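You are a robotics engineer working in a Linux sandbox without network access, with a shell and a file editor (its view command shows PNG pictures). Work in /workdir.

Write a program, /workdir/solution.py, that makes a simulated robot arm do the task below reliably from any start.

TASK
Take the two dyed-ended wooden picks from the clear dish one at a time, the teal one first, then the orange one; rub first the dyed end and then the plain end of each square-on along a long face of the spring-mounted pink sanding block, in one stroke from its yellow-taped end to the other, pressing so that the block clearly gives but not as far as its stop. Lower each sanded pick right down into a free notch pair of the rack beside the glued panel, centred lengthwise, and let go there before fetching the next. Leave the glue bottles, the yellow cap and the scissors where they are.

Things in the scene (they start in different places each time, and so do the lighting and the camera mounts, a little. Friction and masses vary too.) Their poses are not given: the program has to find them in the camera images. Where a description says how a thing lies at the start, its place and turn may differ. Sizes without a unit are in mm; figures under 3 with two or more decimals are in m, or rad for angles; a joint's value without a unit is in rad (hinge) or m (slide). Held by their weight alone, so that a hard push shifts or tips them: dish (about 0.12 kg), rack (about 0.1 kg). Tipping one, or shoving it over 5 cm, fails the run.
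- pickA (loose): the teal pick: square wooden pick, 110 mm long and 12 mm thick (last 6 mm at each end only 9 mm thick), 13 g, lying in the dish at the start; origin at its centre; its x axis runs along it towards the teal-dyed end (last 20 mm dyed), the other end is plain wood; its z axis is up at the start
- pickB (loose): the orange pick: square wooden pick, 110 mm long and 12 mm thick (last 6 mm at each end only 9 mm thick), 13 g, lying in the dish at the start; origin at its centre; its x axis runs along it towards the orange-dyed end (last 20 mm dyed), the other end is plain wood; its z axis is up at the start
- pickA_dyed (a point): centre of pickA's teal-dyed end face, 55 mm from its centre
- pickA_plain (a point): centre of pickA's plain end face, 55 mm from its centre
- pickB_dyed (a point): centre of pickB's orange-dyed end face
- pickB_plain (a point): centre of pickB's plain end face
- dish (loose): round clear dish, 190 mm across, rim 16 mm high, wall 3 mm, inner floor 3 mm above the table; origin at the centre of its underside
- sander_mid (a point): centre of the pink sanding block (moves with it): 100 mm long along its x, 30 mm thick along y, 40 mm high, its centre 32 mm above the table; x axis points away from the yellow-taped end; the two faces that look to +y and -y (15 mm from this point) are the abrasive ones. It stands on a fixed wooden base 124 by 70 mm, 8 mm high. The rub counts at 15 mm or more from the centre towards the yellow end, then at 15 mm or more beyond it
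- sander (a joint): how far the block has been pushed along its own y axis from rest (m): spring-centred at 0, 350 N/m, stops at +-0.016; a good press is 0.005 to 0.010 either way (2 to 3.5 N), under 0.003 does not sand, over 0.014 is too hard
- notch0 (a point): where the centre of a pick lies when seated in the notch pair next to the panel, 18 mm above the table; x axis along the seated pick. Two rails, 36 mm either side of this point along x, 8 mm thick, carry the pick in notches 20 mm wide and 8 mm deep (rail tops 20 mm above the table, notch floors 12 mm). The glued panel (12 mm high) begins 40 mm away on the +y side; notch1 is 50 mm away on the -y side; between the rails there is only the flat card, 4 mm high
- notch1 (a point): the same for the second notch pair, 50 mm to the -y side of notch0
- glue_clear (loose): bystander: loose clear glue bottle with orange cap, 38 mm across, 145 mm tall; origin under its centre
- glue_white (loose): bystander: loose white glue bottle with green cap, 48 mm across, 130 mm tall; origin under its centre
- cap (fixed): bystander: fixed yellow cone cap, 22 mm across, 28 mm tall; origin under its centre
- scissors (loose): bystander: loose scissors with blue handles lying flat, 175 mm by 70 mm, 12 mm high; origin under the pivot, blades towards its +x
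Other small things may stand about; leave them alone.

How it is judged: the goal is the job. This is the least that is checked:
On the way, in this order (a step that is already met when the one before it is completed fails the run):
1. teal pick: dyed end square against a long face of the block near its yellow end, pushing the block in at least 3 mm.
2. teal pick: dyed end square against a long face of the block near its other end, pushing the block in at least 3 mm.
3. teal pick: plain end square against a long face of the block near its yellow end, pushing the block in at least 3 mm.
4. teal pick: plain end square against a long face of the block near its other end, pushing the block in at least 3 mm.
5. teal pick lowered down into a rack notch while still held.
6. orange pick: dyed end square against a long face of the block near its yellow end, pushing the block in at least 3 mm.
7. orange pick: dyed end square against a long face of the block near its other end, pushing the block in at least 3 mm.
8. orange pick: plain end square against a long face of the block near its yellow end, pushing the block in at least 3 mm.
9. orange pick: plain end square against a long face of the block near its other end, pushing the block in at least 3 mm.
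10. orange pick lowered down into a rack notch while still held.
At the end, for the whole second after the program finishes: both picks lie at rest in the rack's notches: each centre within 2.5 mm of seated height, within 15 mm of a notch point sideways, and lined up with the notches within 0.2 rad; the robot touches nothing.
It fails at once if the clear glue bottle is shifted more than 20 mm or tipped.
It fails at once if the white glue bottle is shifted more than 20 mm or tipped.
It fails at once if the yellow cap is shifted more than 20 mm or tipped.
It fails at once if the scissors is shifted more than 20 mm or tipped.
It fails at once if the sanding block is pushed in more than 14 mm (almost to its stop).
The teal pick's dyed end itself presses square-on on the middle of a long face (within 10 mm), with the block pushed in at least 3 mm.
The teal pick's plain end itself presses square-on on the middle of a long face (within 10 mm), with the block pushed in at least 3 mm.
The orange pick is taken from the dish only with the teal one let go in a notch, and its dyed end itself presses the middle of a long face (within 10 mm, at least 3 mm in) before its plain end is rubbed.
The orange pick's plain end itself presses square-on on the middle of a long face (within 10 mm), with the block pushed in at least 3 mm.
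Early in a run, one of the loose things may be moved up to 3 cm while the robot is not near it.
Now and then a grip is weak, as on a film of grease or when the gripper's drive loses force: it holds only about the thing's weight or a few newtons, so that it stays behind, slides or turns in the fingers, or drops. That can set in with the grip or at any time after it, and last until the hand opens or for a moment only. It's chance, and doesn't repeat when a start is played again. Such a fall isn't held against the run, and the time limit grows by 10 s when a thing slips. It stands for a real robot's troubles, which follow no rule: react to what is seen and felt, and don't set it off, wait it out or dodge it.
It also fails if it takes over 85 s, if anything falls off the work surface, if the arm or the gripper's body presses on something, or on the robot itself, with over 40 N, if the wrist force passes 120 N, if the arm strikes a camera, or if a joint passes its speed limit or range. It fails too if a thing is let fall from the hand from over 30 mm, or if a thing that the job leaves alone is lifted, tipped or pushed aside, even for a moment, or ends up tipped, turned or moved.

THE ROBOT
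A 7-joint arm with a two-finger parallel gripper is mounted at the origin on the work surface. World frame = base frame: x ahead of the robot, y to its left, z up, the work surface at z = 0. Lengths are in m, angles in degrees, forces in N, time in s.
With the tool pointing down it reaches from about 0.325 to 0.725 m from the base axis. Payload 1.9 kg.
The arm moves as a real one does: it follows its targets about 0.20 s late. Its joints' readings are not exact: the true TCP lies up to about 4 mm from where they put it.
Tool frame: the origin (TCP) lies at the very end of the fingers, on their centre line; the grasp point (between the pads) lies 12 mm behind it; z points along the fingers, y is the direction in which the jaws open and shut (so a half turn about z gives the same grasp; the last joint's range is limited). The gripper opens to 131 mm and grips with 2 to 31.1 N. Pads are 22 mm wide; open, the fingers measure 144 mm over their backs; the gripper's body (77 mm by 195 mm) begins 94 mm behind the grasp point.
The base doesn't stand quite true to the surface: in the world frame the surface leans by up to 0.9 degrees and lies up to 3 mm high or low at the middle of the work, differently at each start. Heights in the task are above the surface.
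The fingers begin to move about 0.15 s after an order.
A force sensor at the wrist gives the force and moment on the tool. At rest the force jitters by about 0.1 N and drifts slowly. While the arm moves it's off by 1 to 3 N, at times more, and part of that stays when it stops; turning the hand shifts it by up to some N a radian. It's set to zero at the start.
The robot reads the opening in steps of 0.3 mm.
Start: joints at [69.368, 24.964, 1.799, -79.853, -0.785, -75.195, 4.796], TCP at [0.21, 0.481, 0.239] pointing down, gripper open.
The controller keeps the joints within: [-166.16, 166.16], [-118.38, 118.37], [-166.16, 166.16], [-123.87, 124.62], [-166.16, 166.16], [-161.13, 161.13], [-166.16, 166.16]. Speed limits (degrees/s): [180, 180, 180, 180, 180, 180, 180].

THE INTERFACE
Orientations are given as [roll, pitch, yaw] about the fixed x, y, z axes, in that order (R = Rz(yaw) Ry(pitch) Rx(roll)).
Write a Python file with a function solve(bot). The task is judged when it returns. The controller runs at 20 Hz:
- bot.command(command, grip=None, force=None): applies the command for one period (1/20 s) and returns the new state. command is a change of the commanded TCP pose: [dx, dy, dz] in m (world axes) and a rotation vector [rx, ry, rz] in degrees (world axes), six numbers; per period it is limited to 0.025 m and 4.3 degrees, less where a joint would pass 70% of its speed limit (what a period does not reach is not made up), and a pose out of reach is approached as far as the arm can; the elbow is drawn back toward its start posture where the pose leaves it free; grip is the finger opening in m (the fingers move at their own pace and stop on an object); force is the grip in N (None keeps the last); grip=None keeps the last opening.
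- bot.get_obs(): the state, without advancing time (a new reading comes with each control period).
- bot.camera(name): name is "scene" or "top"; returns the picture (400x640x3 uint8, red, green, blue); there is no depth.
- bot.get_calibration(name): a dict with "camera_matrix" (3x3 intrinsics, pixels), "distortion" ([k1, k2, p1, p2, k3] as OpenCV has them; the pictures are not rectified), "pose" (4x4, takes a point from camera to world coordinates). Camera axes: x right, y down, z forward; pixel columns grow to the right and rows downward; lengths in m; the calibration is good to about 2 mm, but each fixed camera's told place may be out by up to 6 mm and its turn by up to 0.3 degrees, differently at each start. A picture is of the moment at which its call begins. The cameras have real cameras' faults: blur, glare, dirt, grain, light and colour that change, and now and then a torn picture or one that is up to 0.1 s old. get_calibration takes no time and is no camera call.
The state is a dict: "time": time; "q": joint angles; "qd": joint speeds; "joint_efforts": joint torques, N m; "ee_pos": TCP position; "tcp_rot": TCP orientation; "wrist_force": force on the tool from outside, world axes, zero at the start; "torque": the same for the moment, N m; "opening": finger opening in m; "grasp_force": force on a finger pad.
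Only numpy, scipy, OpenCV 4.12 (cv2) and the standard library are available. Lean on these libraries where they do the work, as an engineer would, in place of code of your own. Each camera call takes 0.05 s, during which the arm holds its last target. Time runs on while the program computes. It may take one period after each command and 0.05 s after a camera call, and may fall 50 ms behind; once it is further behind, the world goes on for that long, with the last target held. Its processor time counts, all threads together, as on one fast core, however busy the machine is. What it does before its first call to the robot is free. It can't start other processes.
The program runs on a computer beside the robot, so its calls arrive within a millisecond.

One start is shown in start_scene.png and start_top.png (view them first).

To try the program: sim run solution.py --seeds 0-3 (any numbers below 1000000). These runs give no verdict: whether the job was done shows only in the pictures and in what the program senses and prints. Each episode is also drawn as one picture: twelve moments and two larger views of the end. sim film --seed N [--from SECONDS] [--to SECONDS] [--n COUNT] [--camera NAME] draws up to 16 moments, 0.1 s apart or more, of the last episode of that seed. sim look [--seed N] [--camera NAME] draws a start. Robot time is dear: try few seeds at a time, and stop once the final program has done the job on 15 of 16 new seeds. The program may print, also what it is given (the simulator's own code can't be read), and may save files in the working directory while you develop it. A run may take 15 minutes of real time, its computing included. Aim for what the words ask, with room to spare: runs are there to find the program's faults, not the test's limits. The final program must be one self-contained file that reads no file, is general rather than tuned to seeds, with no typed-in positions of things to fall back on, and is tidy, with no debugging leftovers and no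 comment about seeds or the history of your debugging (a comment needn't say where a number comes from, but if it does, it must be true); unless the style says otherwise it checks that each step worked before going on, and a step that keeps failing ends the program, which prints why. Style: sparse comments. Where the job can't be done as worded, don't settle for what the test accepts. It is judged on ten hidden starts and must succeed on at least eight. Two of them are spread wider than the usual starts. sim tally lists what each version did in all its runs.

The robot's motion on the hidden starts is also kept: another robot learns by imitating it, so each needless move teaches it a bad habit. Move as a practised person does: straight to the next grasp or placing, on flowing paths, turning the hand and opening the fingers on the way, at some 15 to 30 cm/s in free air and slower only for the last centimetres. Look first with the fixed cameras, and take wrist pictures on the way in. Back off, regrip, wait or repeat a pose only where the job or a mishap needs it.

View /workdir/start_scene.png

View /workdir/start_top.png

```bash
cd /workdir; ls -la; sim --help; nproc; python3 -V
```

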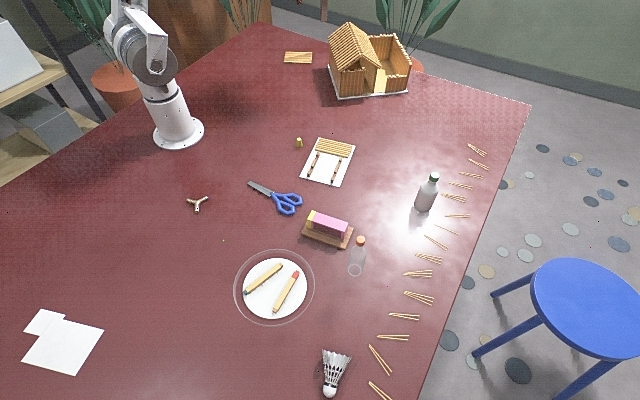

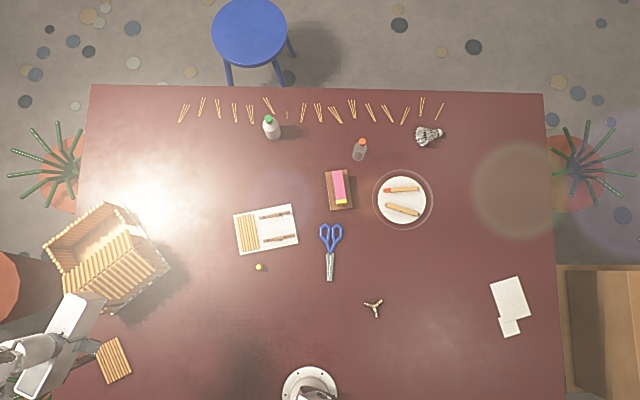

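```text
total 716
drwxr-xr-x  3 agent agent   4096 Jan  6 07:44 .
drwxr-xr-x 23 root  root    4096 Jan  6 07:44 ..
drwxr-xr-x  2 agent agent   4096 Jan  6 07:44 pics
-rw-r--r--  1 agent agent 434591 Jan  1  1970 start_scene.png
-rw-r--r--  1 agent agent 281864 Jan  1  1970 start_top.png
usage: sim [-h] {run,look,film,tally} ...

positional arguments:
  {run,look,film,tally}

options:
  -h, --help            show this help message and exit
4
Python 3.13.15
```

```bash
cd /workdir; for c in run look film tally; do sim $c --help; done; ls pics
cat > probe.py <<'E'
import numpy as np, cv2, pickle
def solve(bot):
    np.set_printoptions(precision=4,suppress=True)
    o=bot.get_obs(); print(o)
    d={}
    for n in ('scene','top'):
        c=bot.get_calibration(n); print(n,c)
        d[n]=(c,[bot.camera(n) for i in range(6)])
    import os,time
    k=len([f for f in os.listdir('data')])
    pickle.dump(d,open('data/%d.pkl'%time.time_ns(),'wb'))
E
mkdir -p data; time sim run probe.py --seeds 0; ls data pics
```

```text
usage: sim run [-h] [--seeds SEEDS] [--film] program

positional arguments:
  program

options:
  -h, --help     show this help message and exit
  --seeds SEEDS
  --film
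usage: sim look [-h] [--seed SEED] [--camera CAMERA]

options:
  -h, --help       show this help message and exit
  --seed SEED
  --camera CAMERA
usage: sim film [-h] [--seed SEED] [--from START] [--to STOP] [--n N]
                [--camera CAMERA]

options:
  -h, --help       show this help message and exit
  --seed SEED
  --from START
  --to STOP
  --n N
  --camera CAMERA
usage: sim tally [-h] [program]

positional arguments:
  program

options:
  -h, --help  show this help message and exit
seed 0: ran (1.9 s)
  peaks (forces smoothed over 0.04 s; joint_speed as a share of its limit): {'wrist_N': 0.05, 'joint_speed': 0.0}
  printed:
    {'time': 0.0, 'q': array([ 69.37  ,  24.9644,   1.8851, -79.8576,  -0.6752, -75.2046,
             4.7975]), 'qd': array([-0.1521, -0.0636, -0.1401,  0.0292,  0.0109,  0.1336,  0.0197]), 'joint_efforts': array([ -0.1504, -26.2188,  -1.7285,   9.7358,  -0.6657,   0.0246,
             0.0267]), 'ee_pos': array([0.2089, 0.4816, 0.2383]), 'tcp_rot': array([-179.8589,    0.0252,   66.4542]), 'wrist_force': array([0., 0., 0.]), 'torque': array([-0.0022, -0.0014, -0.0033]), 'grasp_force': 0.0, 'opening': 0.131325}
    scene {'camera_matrix': array([[341.5 ,   0.  , 317.25],
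           [  0.  , 341.5 , 204.75],
           [  0.  ,   0.  ,   1.  ]]), 'distortion': array([0.05, 0.  , 0.  , 0.  , 0.  ]), 'pose': array([[ 0.858 ,  0.4131, -0.3051,  0.8429],
           [ 0.5136, -0.6856,  0.516 , -0.5081],
           [ 0.004 , -0.5994, -0.8004,  0.7829],
           [ 0.    ,  0.    ,  0.    ,  1.    ]])}
    top {'camera_matrix': array([[391.97,   0.  , 324.31],
           [  0.  , 391.51, 203.04],
           [  0.  ,   0.  ,   1.  ]]), 'distortion': array([-0.0529,  0.0582,  0.0001,  0.0002, -0.0191]), 'pose': array([[-0.0073, -0.9825,  0.1862,  0.3628],
           [-1.    ,  0.0084,  0.0051, -0.0544],
           [-0.0066, -0.1862, -0.9825,  1.1763],
           [ 0.    ,  0.    ,  0.    ,  1.    ]])}
1 run
data:
1799221543337137274.pkl

pics:

real	0m7.419s
user	0m0.028s
sys	0m0.004s
```

```bash
cd /workdir; rm data/*; cat > probe.py <<'E'
import numpy as np, cv2, pickle,time
def solve(bot):
    d={}
    for n in ('scene','top'):
        d[n]=(bot.get_calibration(n),[bot.camera(n) for i in range(5)])
    pickle.dump(d,open('data/%d.pkl'%time.time_ns(),'wb'))
E
for s in $(seq 0 15); do sim run probe.py --seeds $s >/dev/null; mv data/1?????*.pkl data/s$s.pk; done; ls data pics
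cat > mont.py <<'E'
import pickle,cv2,numpy as np,sys
for n in ('top','scene'):
  for g in range(2):
    ims=[pickle.load(open(f'data/s{s}.pk','rb'))[n][1][0] for s in range(g*8,g*8+8)]
    ims+=[ims[0]*0]
    cv2.imwrite(f'm_{n}{g}.png',np.vstack([np.hstack(ims[i*3:i*3+3]) for i in range(3)])[...,::-1])
E
python3 mont.py
```

View /workdir/m_top0.png

View /workdir/m_scene0.png

```text
data:
s0.pk
s1.pk
s10.pk
s11.pk
s12.pk
s13.pk
s14.pk
s15.pk
s2.pk
s3.pk
s4.pk
s5.pk
s6.pk
s7.pk
s8.pk
s9.pk

pics:
```

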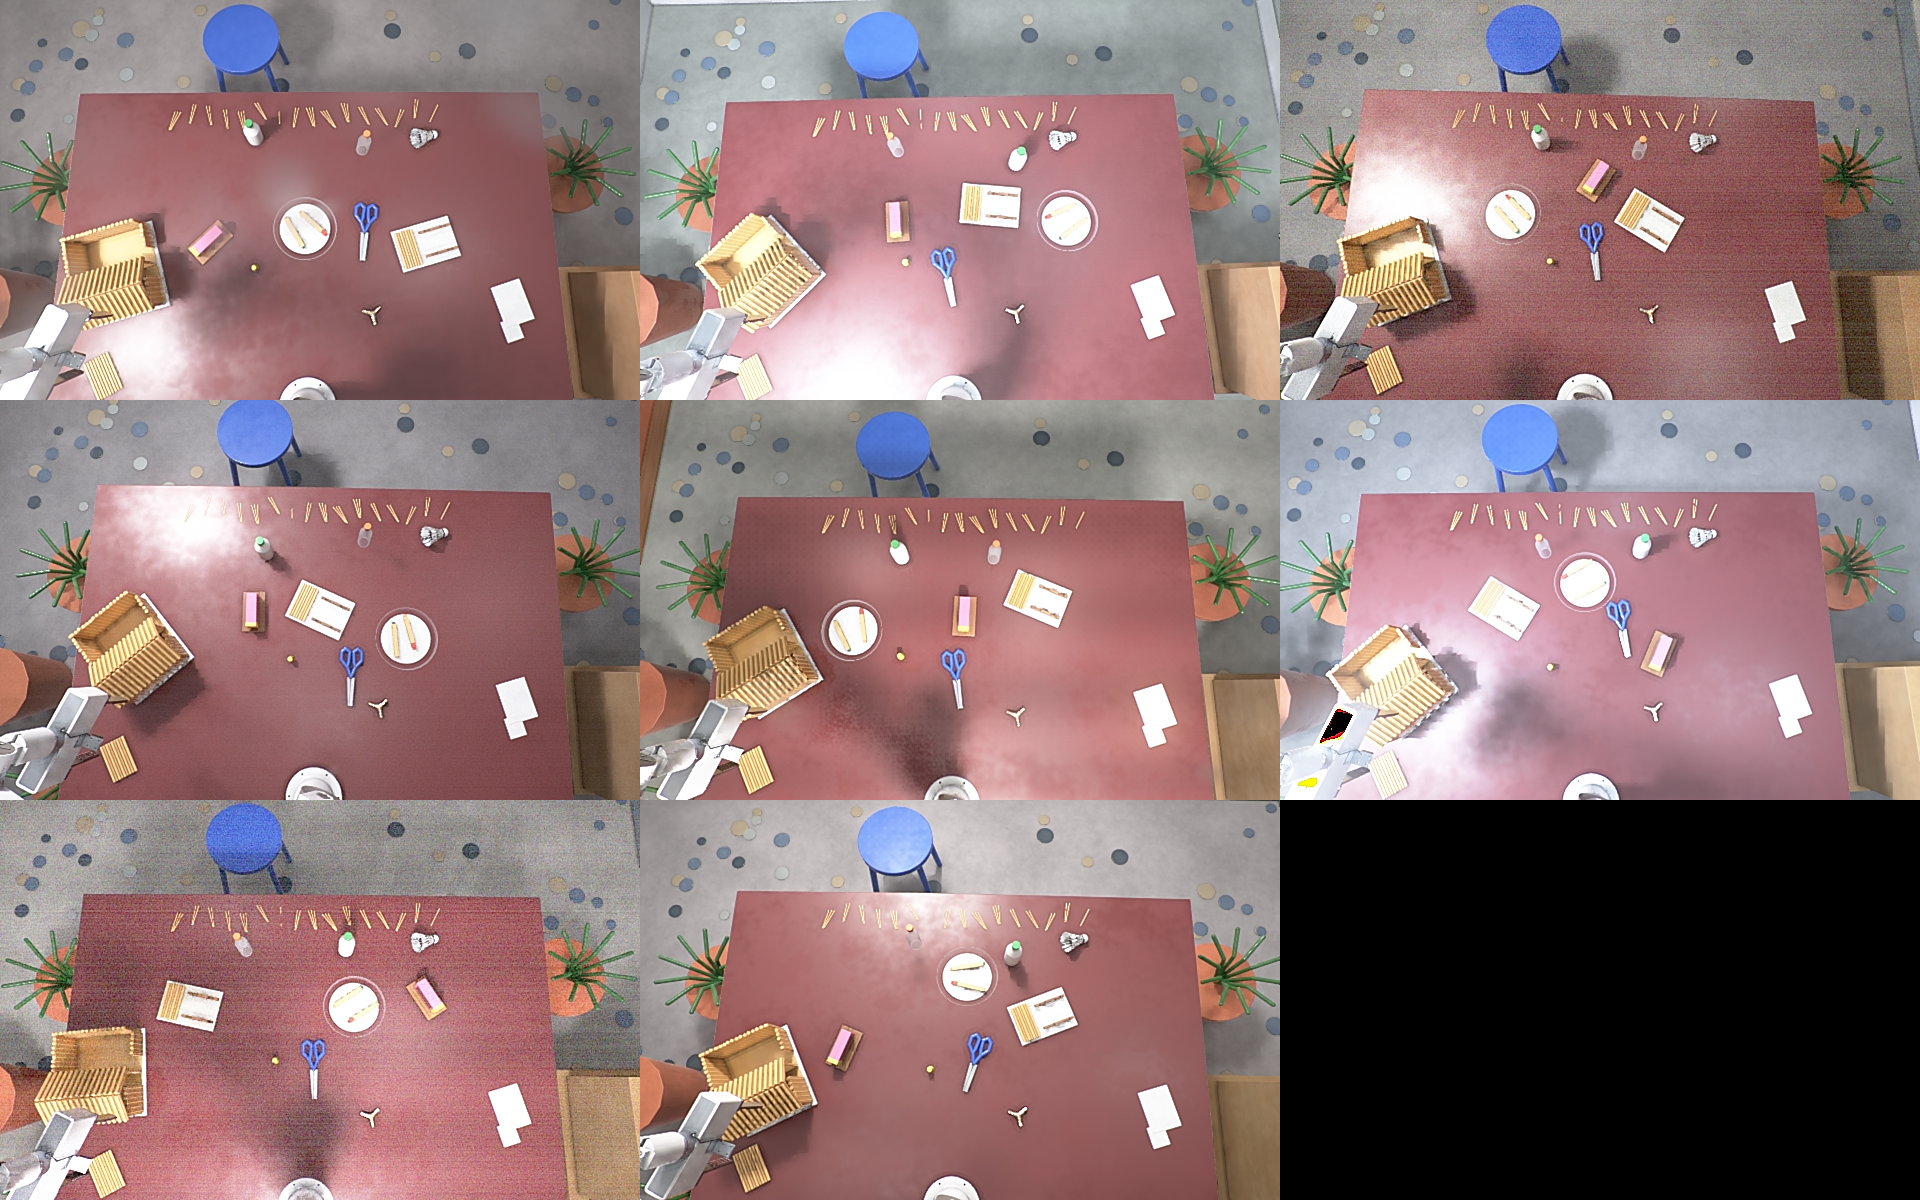

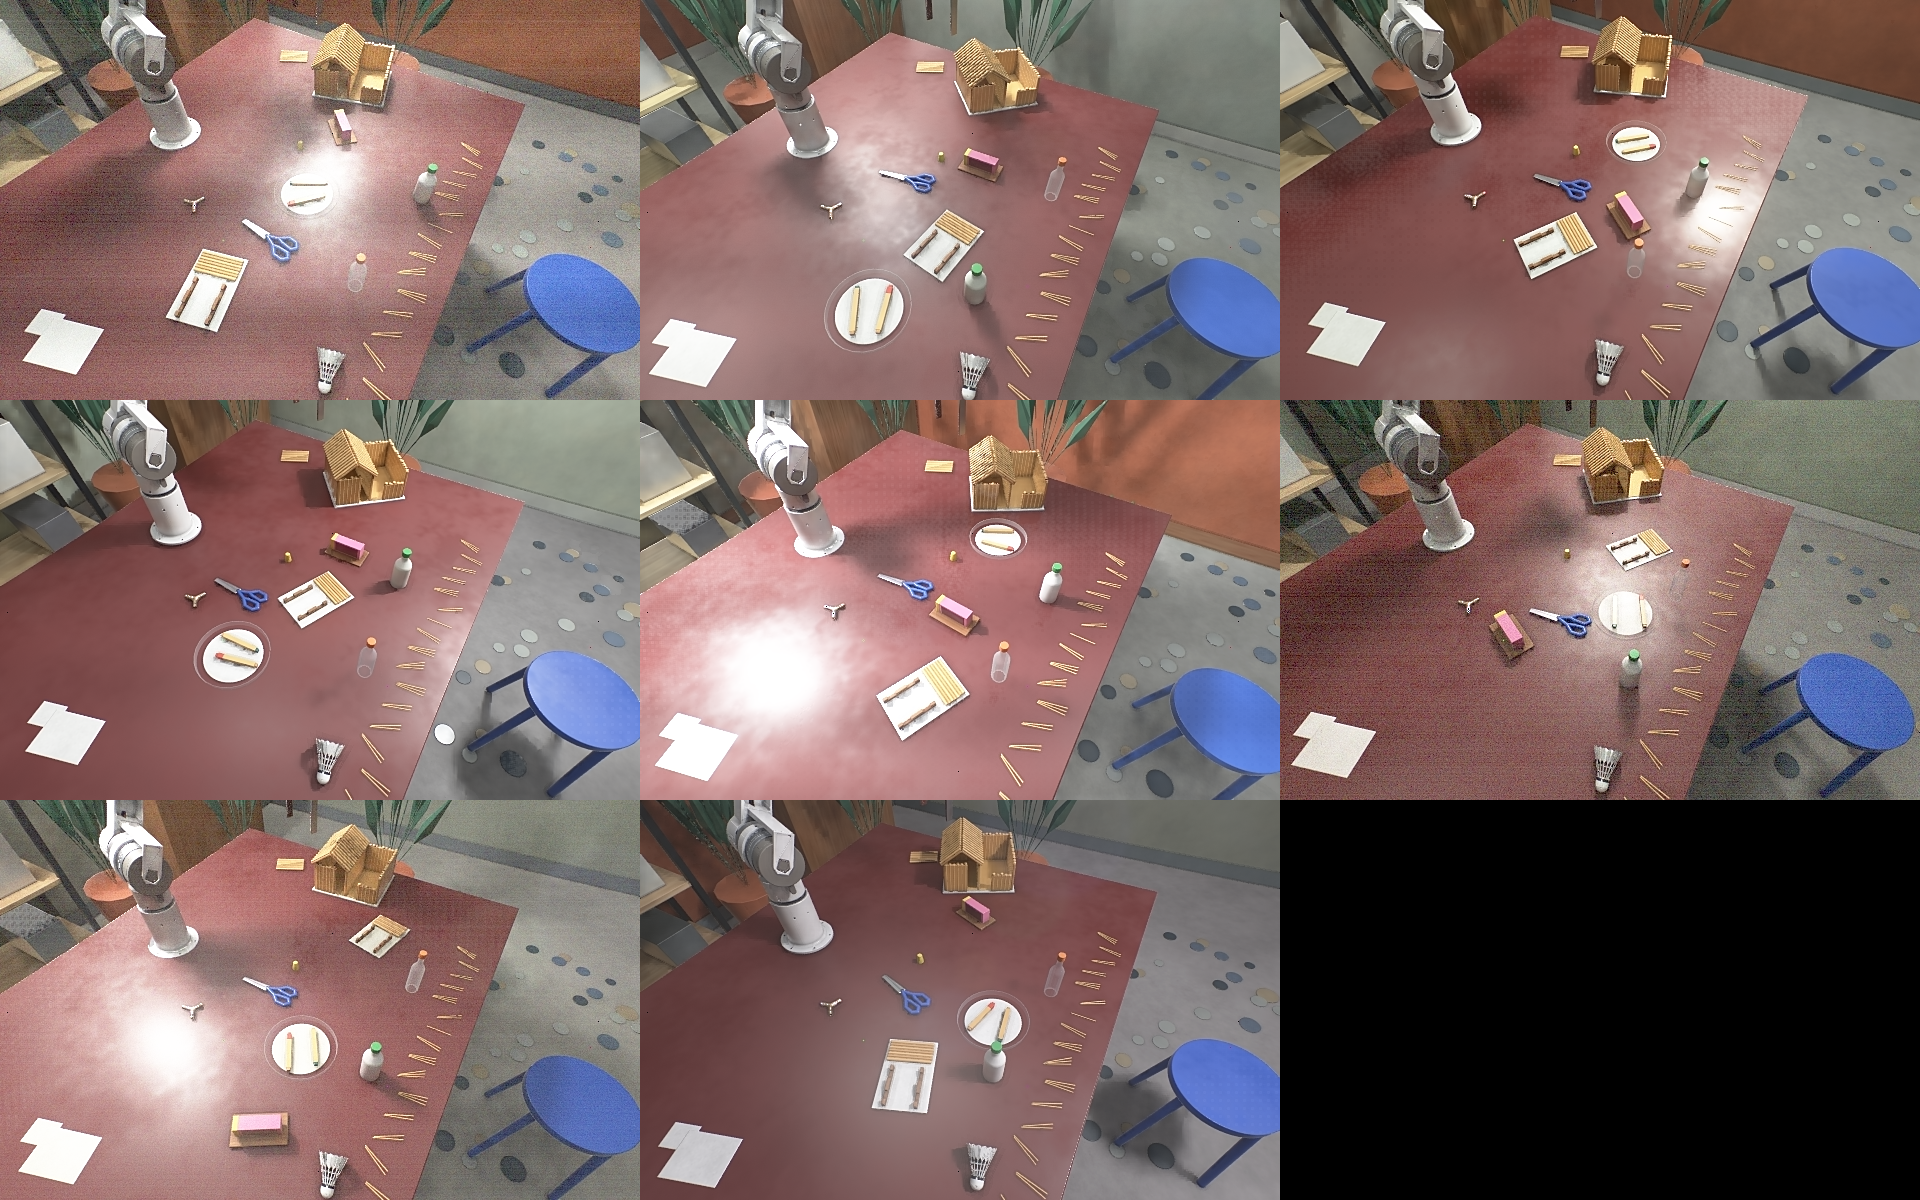

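```bash
cd /workdir; cat > util.py <<'E'
import pickle,cv2,numpy as np
def load(s):
    d=pickle.load(open(f'data/s{s}.pk','rb'))
    return d
def proj(c,P):
    T=np.linalg.inv(c['pose']);P=np.asarray(P,float)
    q=P.reshape(-1,3)@T[:3,:3].T+T[:3,3]
    x=q[:,:2]/q[:,2:];r=(x**2).sum(1,keepdims=True);k=c['distortion']
    x=x*(1+k[0]*r+k[1]*r*r+k[4]*r**3);K=c['camera_matrix']
    return (x*[K[0,0],K[1,1]]+K[:2,2]).reshape(P.shape[:-1]+(2,))
def ortho(c,im,x0,x1,y0,y1,z,res):
    X,Y=np.meshgrid(np.arange(x1,x0,-res),np.arange(y1,y0,-res),indexing='ij')
    uv=proj(c,np.dstack([X,Y,X*0+z])).astype(np.float32)
    return cv2.remap(im,uv[...,0],uv[...,1],cv2.INTER_CUBIC)
E
cat > v.py <<'E'
from util import *
import sys
rows=[]
for s in map(int,sys.argv[1:]):
    d=load(s)
    rows.append(np.hstack([ortho(d[n][0],np.median(d[n][1],0).astype(np.uint8),.25,.8,-.45,.5,.012,.001) for n in('top','scene')]))
cv2.imwrite('o.png',np.vstack(rows)[...,::-1])
E
python3 v.py 0 5 7
```

View /workdir/o.png

View /workdir/m_top1.png

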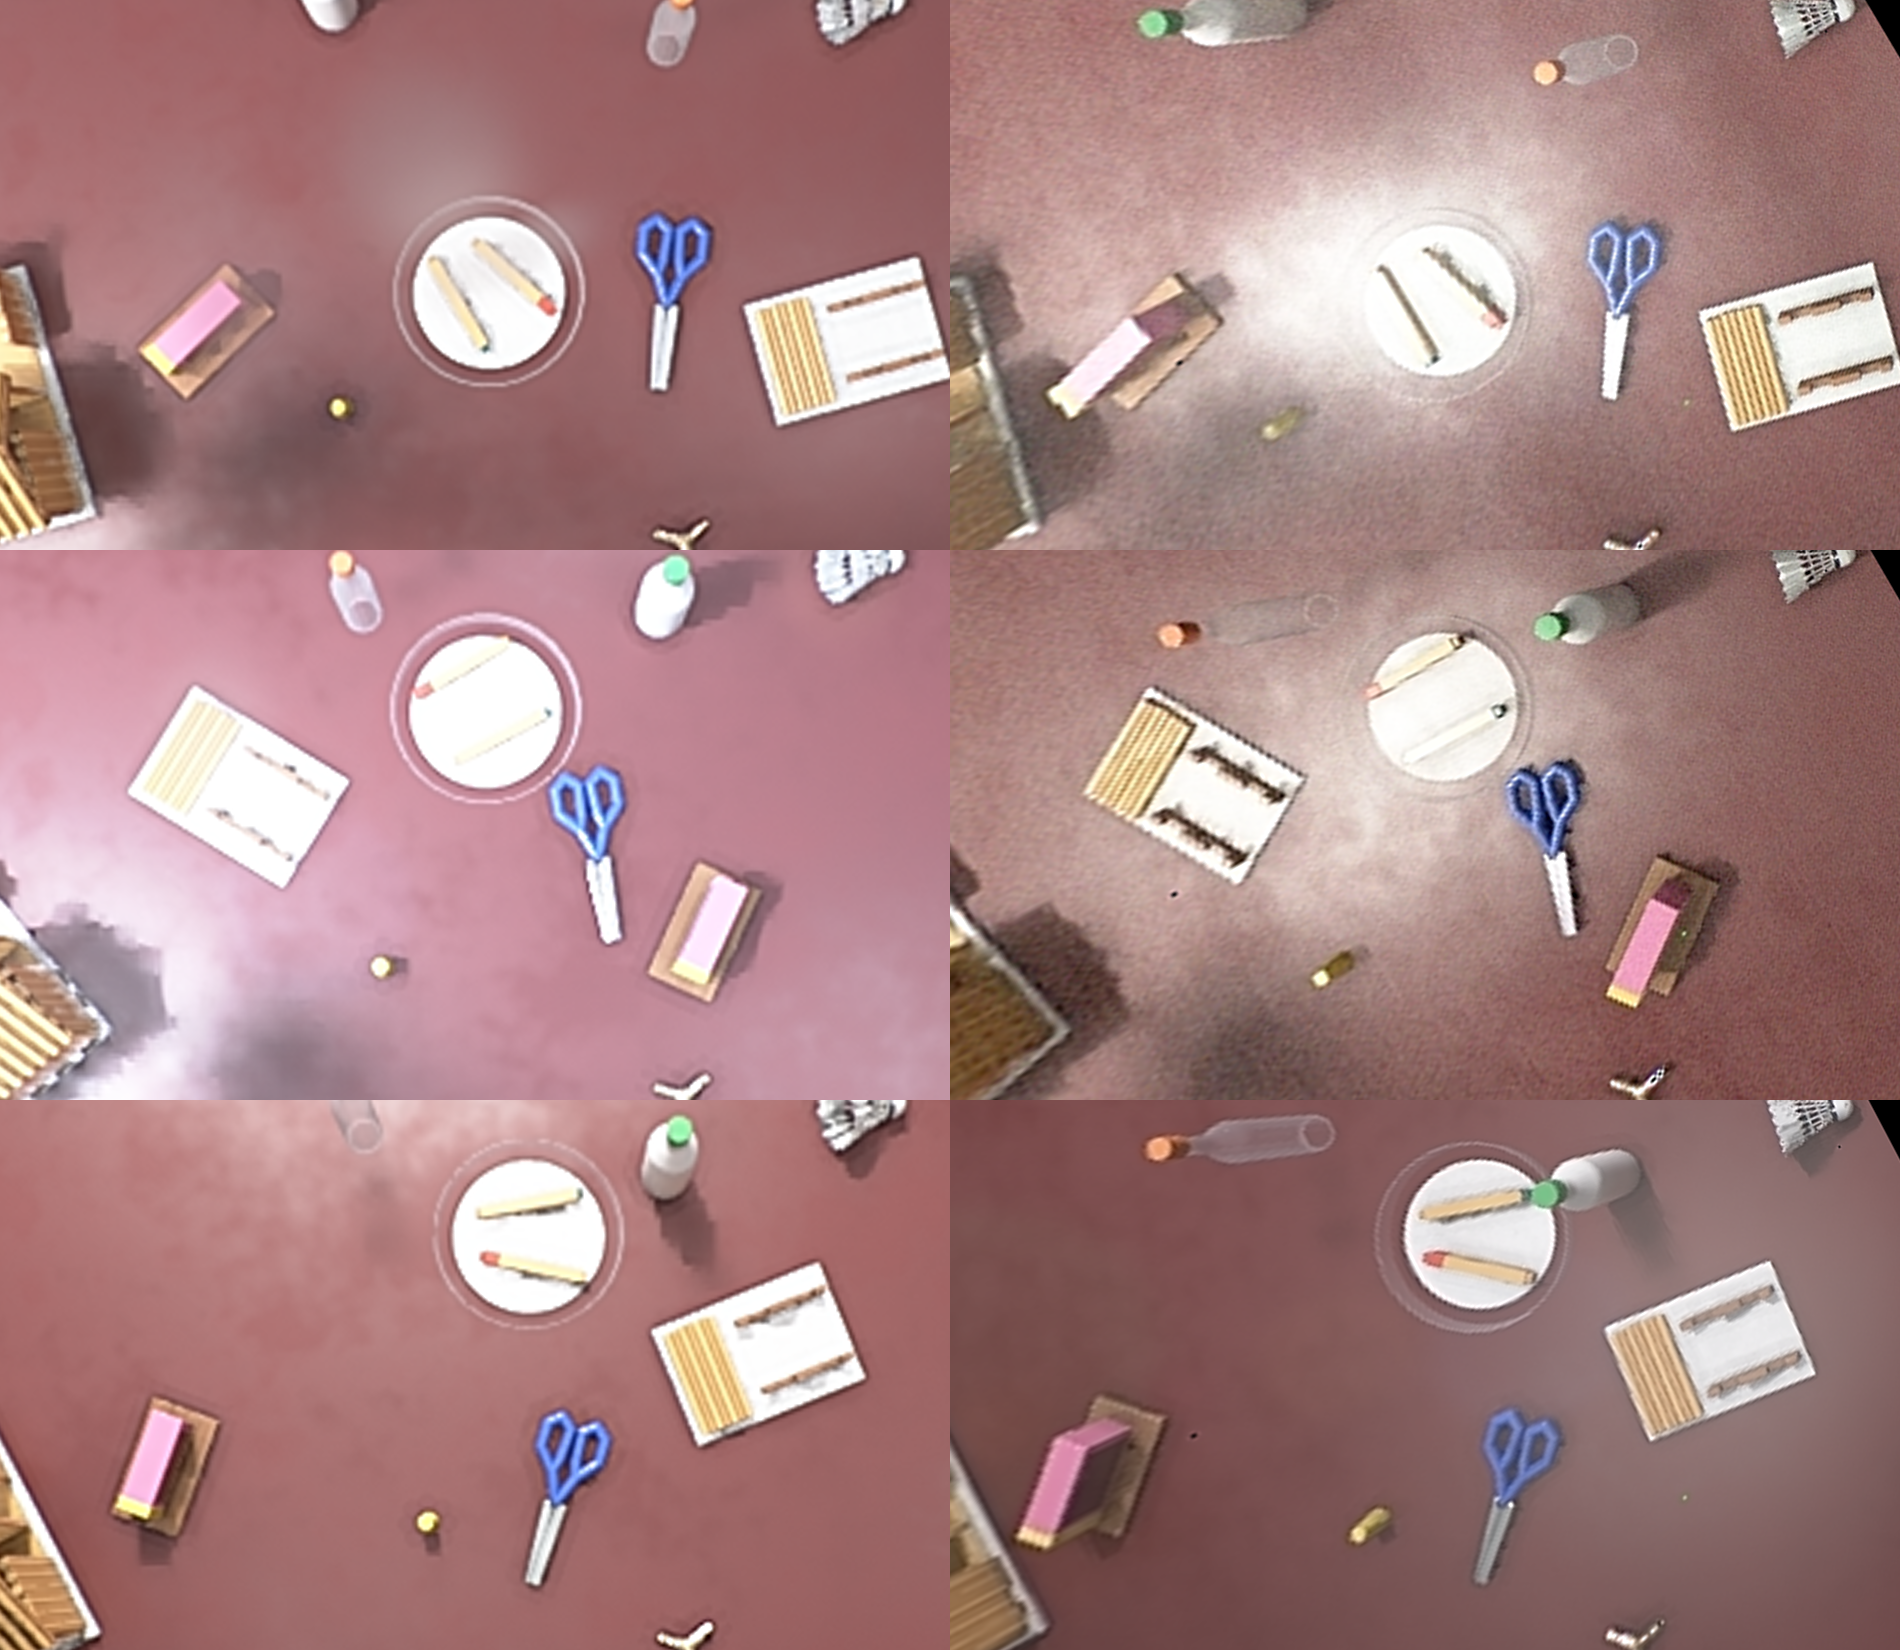

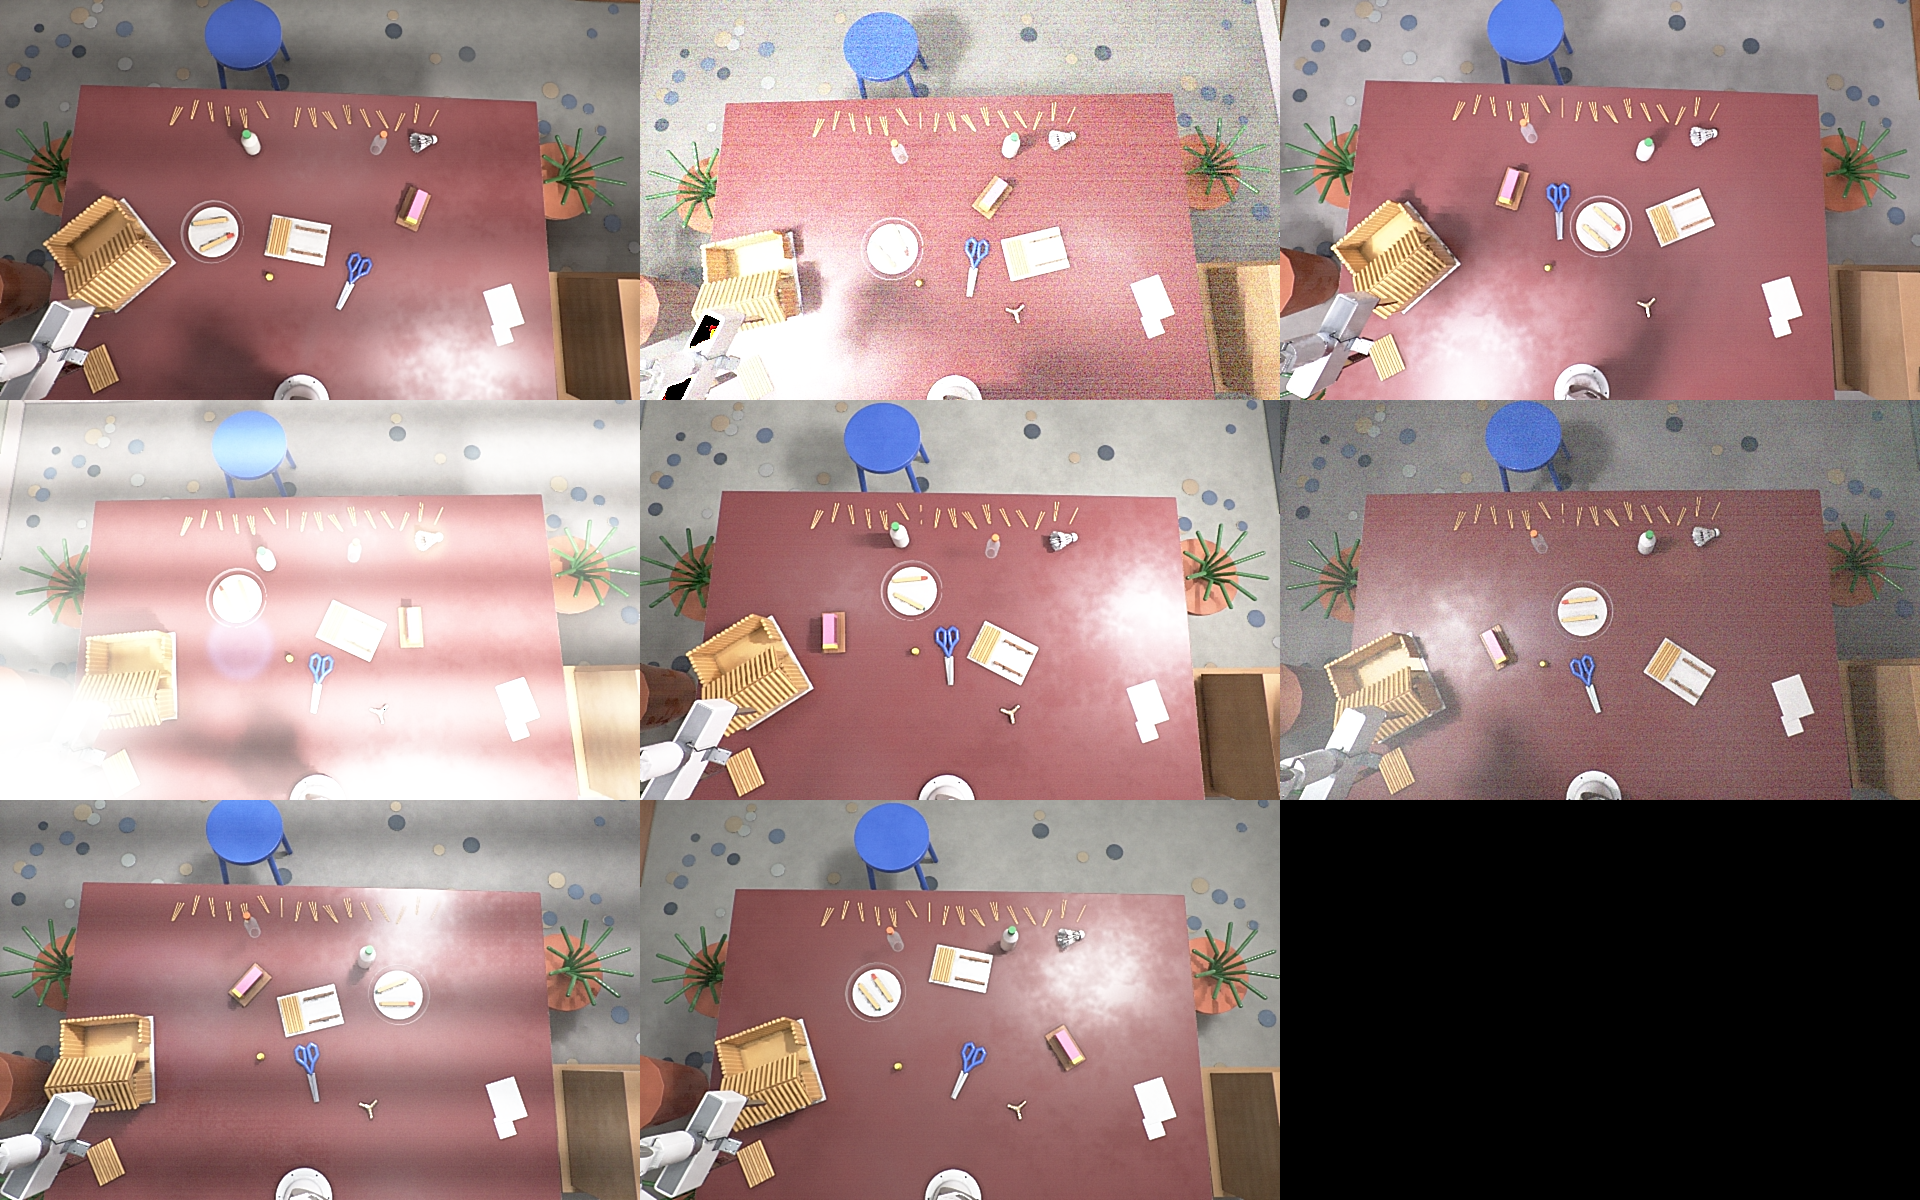

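```bash
cd /workdir; python3 v.py 9 11 13; for s in $(seq 16 47); do sim run probe.py --seeds $s >/dev/null; mv data/1?????*.pkl data/s$s.pk; done
python3 -c "
from util import *
for s in range(48):
  d=load(s)
  print(s,*[ (np.round([i.mean() for i in d[n][1]]).astype(int),d[n][0]['pose'][:3,3].round(2)) for n in d])
"
```

View /workdir/o.png

```text
0 (array([132, 117, 115, 118, 137]), array([ 0.84, -0.51,  0.78])) (array([131, 131, 131, 131, 131]), array([ 0.36, -0.05,  1.18]))
1 (array([128, 122, 117, 116, 117]), array([ 0.85, -0.52,  0.74])) (array([165, 167, 167, 167, 167]), array([ 0.36, -0.03,  1.2 ]))
2 (array([114, 114, 115, 103, 107]), array([ 0.86, -0.5 ,  0.77])) (array([132, 129, 130, 130, 129]), array([ 0.35, -0.03,  1.2 ]))
3 (array([124, 123, 124, 122, 124]), array([ 0.85, -0.51,  0.77])) (array([132, 132, 132, 132, 132]), array([ 0.35, -0.04,  1.2 ]))
4 (array([146, 156, 127, 129, 126]), array([ 0.87, -0.48,  0.77])) (array([135, 135, 137, 135, 136]), array([ 0.36, -0.04,  1.2 ]))
5 (array([111, 109, 102, 108, 109]), array([ 0.85, -0.52,  0.76])) (array([170, 170, 168, 169, 170]), array([ 0.36, -0.04,  1.19]))
6 (array([138, 119, 121, 127, 116]), array([ 0.85, -0.51,  0.77])) (array([142, 141, 143, 143, 142]), array([ 0.39, -0.05,  1.19]))
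7 (array([105, 105, 116, 101, 108]), array([ 0.83, -0.53,  0.74])) (array([143, 142, 141, 140, 142]), array([ 0.33, -0.06,  1.18]))
8 (array([152, 154, 179, 152, 175]), array([ 0.88, -0.5 ,  0.74])) (array([120, 119, 120, 120, 119]), array([ 0.38, -0.02,  1.19]))
9 (array([121, 115, 136, 115, 115]), array([ 0.86, -0.49,  0.76])) (array([191, 192, 192, 192, 192]), array([ 0.37, -0.03,  1.2 ]))
10 (array([131, 134, 120, 116, 116]), array([ 0.85, -0.5 ,  0.76])) (array([148, 148, 147, 147, 146]), array([ 0.39, -0.05,  1.21]))
11 (array([117, 117, 117, 130, 116]), array([ 0.83, -0.48,  0.77])) (array([220, 220, 218, 221, 219]), array([ 0.34, -0.04,  1.2 ]))
12 (array([139, 135, 135, 126, 136]), array([ 0.84, -0.49,  0.79])) (array([155, 155, 156, 155, 155]), array([ 0.35, -0.02,  1.19]))
13 (array([118, 118, 118, 118, 108]), array([ 0.87, -0.5 ,  0.77])) (array([128, 129, 128, 129, 129]), array([ 0.39, -0.04,  1.2 ]))
14 (array([108, 120, 119, 117, 122]), array([ 0.86, -0.51,  0.77])) (array([142, 145, 143, 145, 144]), array([ 0.37, -0.03,  1.19]))
15 (array([ 88, 116, 116, 110, 124]), array([ 0.84, -0.53,  0.75])) (array([136, 138, 137, 138, 138]), array([ 0.35, -0.04,  1.2 ]))
16 (array([122, 137, 130, 122, 119]), array([ 0.87, -0.5 ,  0.76])) (array([149, 150, 149, 150, 150]), array([ 0.36, -0.05,  1.2 ]))
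17 (array([139, 147, 139, 145, 139]), array([ 0.85, -0.53,  0.77])) (array([144, 145, 146, 144, 145]), array([ 0.38, -0.04,  1.19]))
18 (array([135, 108, 113, 108, 110]), array([ 0.85, -0.5 ,  0.75])) (array([202, 200, 202, 202, 202]), array([ 0.35, -0.05,  1.2 ]))
19 (array([129, 141, 132, 129, 131]), array([ 0.86, -0.51,  0.76])) (array([128, 129, 126, 126, 128]), array([ 0.37, -0.05,  1.19]))
20 (array([109, 111, 109, 109, 109]), array([ 0.85, -0.51,  0.79])) (array([144, 144, 142, 147, 143]), array([ 0.37, -0.01,  1.2 ]))
21 (array([106, 106, 108, 108, 108]), array([ 0.85, -0.52,  0.79])) (array([139, 138, 138, 139, 139]), array([ 0.39, -0.01,  1.19]))
22 (array([128, 116, 123, 131, 123]), array([ 0.86, -0.48,  0.78])) (array([138, 137, 137, 141, 137]), array([ 0.36, -0.04,  1.17]))
23 (array([120, 103, 114, 114, 109]), array([ 0.85, -0.49,  0.77])) (array([129, 130, 130, 130, 130]), array([ 0.36, -0.02,  1.21]))
24 (array([112, 112, 112, 112, 113]), array([ 0.85, -0.51,  0.74])) (array([122, 121, 122, 121, 121]), array([ 0.36, -0.03,  1.19]))
25 (array([ 96, 101, 101, 101, 101]), array([ 0.86, -0.49,  0.77])) (array([134, 135, 135, 137, 135]), array([ 0.37, -0.04,  1.21]))
26 (array([106, 108, 108,  95, 108]), array([ 0.86, -0.51,  0.76])) (array([144, 143, 144, 143, 143]), array([ 0.38, -0.02,  1.2 ]))
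27 (array([171, 180, 172, 180, 172]), array([ 0.85, -0.49,  0.77])) (array([141, 141, 141, 141, 141]), array([ 0.34, -0.03,  1.2 ]))
28 (array([156, 130, 131, 131, 140]), array([ 0.83, -0.48,  0.75])) (array([122, 122, 124, 122, 122]), array([ 0.37, -0.04,  1.2 ]))
29 (array([132, 122, 132, 103, 133]), array([ 0.87, -0.5 ,  0.78])) (array([130, 131, 130, 130, 130]), array([ 0.38, -0.03,  1.18]))
30 (array([128, 122, 129, 126, 107]), array([ 0.83, -0.51,  0.76])) (array([128, 131, 129, 130, 129]), array([ 0.35, -0.04,  1.17]))
31 (array([126, 125, 121, 126, 125]), array([ 0.84, -0.52,  0.77])) (array([139, 139, 138, 138, 139]), array([ 0.34, -0.03,  1.2 ]))
32 (array([110, 135, 117, 100, 117]), array([ 0.87, -0.5 ,  0.77])) (array([120, 121, 121, 120, 123]), array([ 0.36, -0.04,  1.18]))
33 (array([114, 113, 113, 113, 113]), array([ 0.87, -0.48,  0.78])) (array([131, 130, 130, 130, 130]), array([ 0.39, -0.04,  1.18]))
34 (array([104, 115, 115, 115, 115]), array([ 0.84, -0.49,  0.78])) (array([136, 134, 134, 134, 134]), array([ 0.36, -0.03,  1.2 ]))
35 (array([140, 132, 143, 132, 135]), array([ 0.86, -0.51,  0.76])) (array([140, 138, 139, 141, 140]), array([ 0.37, -0.05,  1.18]))
36 (array([123, 123, 123, 113, 123]), array([ 0.86, -0.49,  0.75])) (array([142, 140, 140, 140, 140]), array([ 0.39, -0.02,  1.19]))
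37 (array([105, 105, 105, 105, 118]), array([ 0.87, -0.48,  0.77])) (array([173, 174, 173, 174, 173]), array([ 0.36, -0.  ,  1.18]))
38 (array([147, 151, 139, 162, 151]), array([ 0.83, -0.51,  0.76])) (array([137, 137, 137, 137, 137]), array([ 0.34, -0.01,  1.19]))
39 (array([112, 120, 108, 108, 108]), array([ 0.85, -0.52,  0.77])) (array([137, 137, 136, 137, 135]), array([ 0.35, -0.04,  1.2 ]))
40 (array([114, 119, 116, 113, 126]), array([ 0.87, -0.48,  0.76])) (array([140, 141, 140, 140, 141]), array([ 0.37, -0.02,  1.19]))
41 (array([113, 117, 113, 113, 103]), array([ 0.83, -0.5 ,  0.78])) (array([139, 139, 139, 139, 139]), array([ 0.34, -0.03,  1.18]))
42 (array([128, 128, 151, 128, 127]), array([ 0.85, -0.53,  0.76])) (array([125, 124, 124, 124, 124]), array([ 0.36, -0.03,  1.19]))
43 (array([ 97,  98,  98,  90, 101]), array([ 0.85, -0.51,  0.77])) (array([133, 132, 128, 134, 131]), array([ 0.37, -0.04,  1.18]))
44 (array([115, 119, 119, 106, 119]), array([ 0.86, -0.49,  0.77])) (array([140, 140, 140, 140, 140]), array([ 0.36, -0.02,  1.19]))
45 (array([119, 119, 119, 103, 119]), array([ 0.85, -0.5 ,  0.77])) (array([182, 184, 184, 182, 182]), array([ 0.36, -0.04,  1.18]))
46 (array([113, 109, 119, 116, 122]), array([ 0.84, -0.49,  0.76])) (array([134, 133, 132, 134, 131]), array([ 0.36, -0.02,  1.19]))
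47 (array([110, 129, 110, 107, 110]), array([ 0.84, -0.48,  0.77])) (array([115, 115, 115, 116, 115]), array([ 0.38, -0.04,  1.18]))
```

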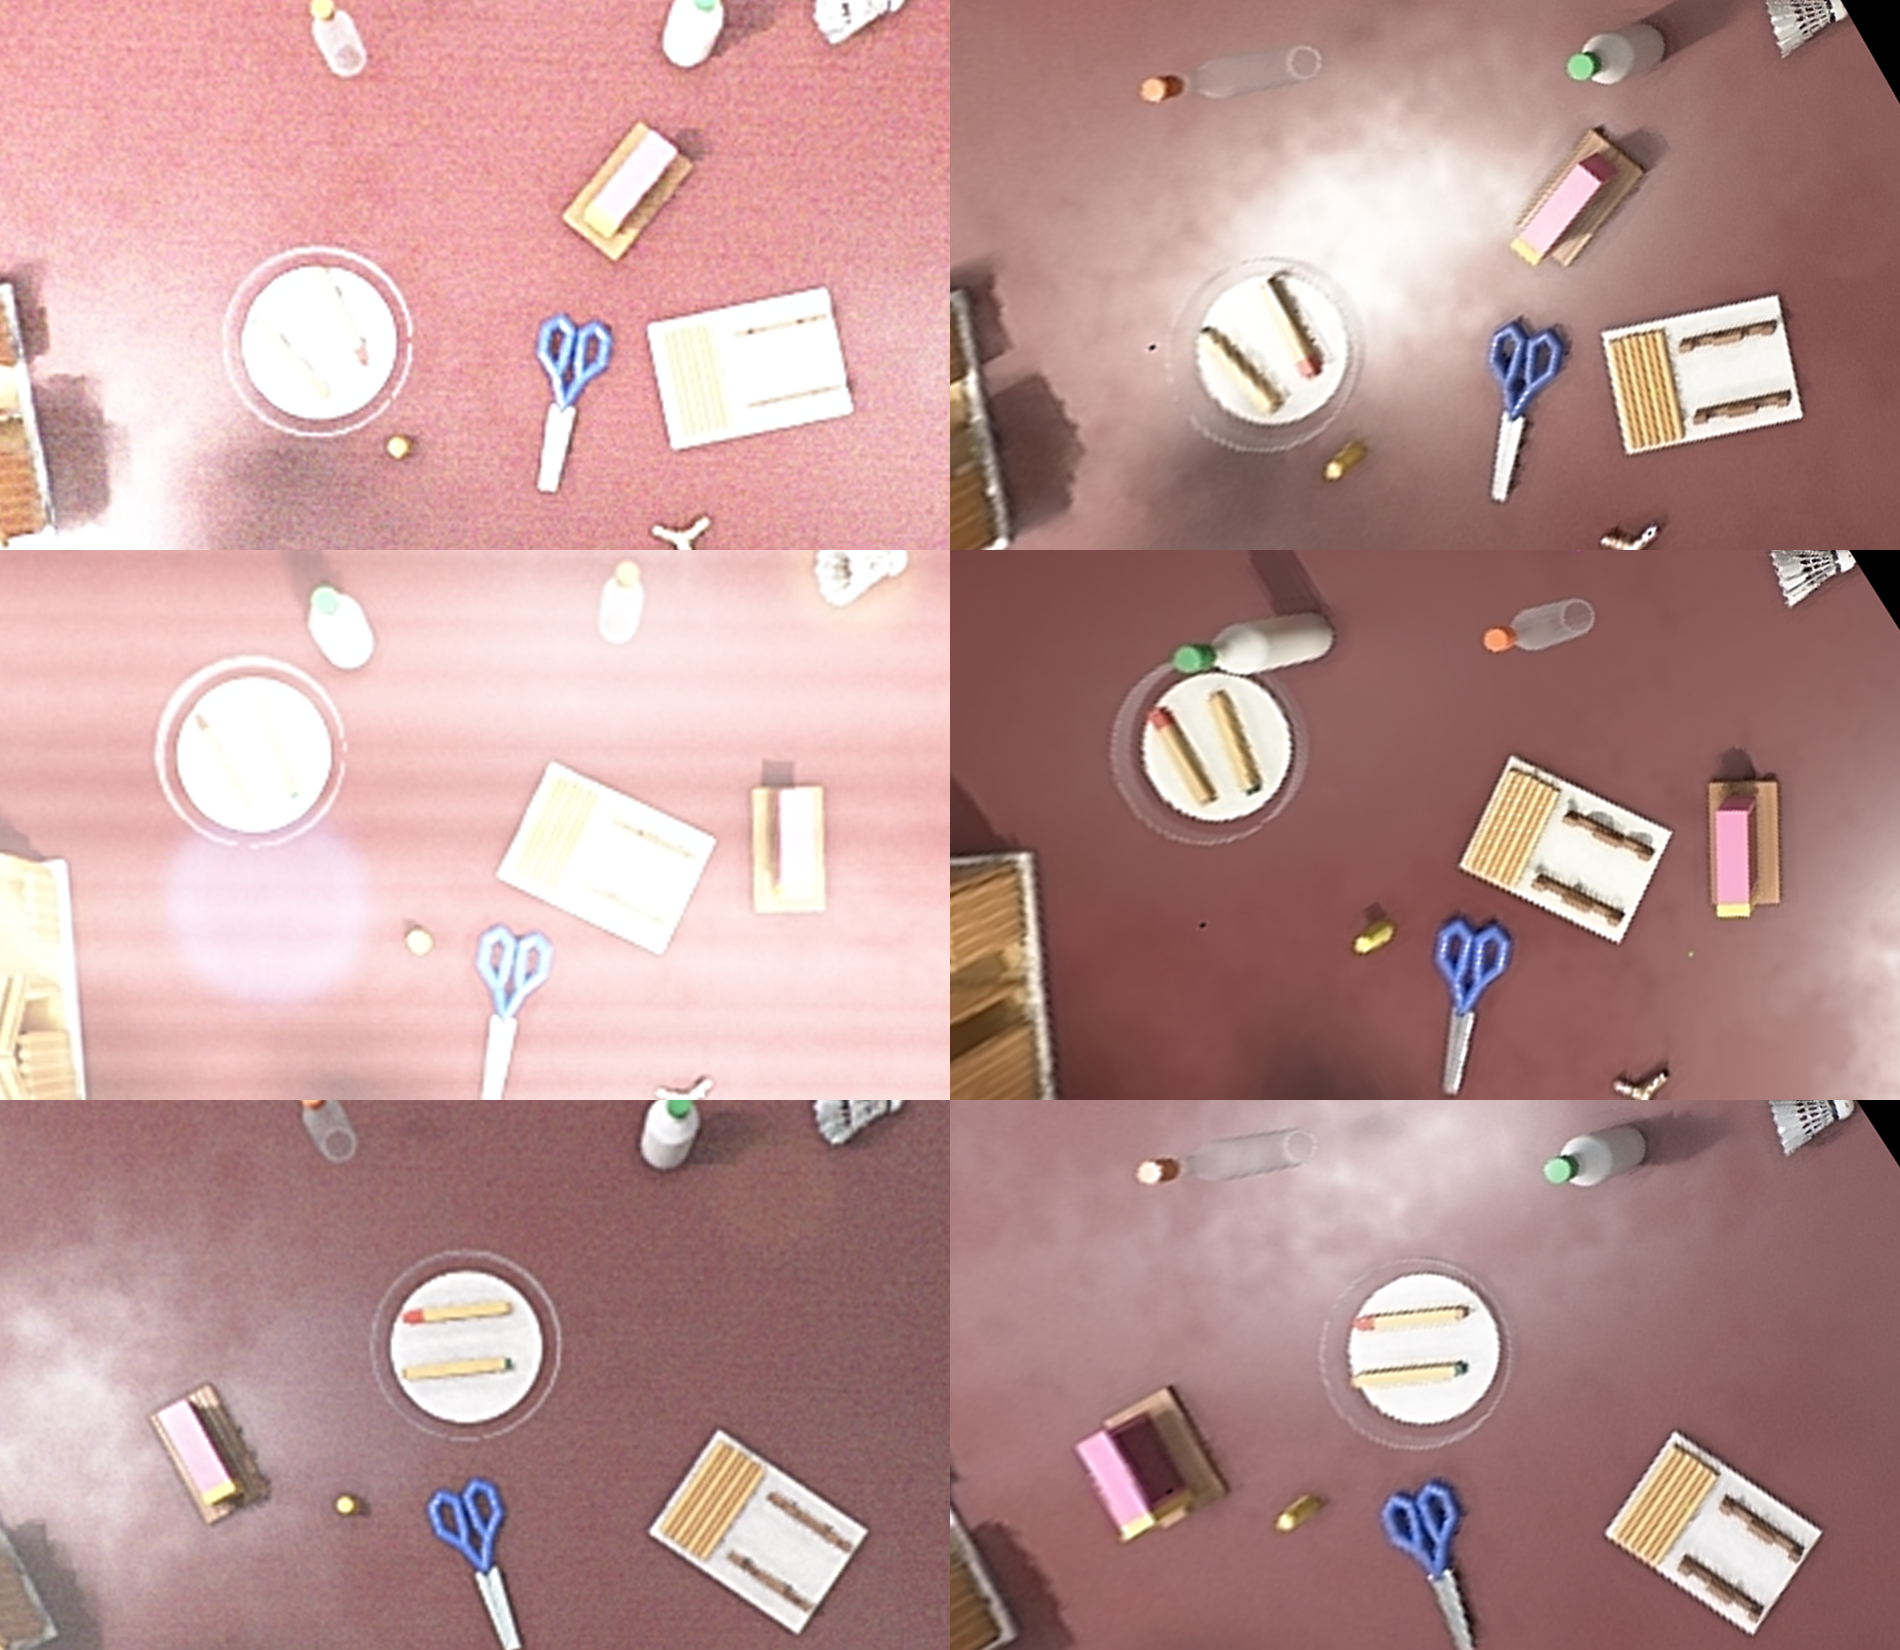

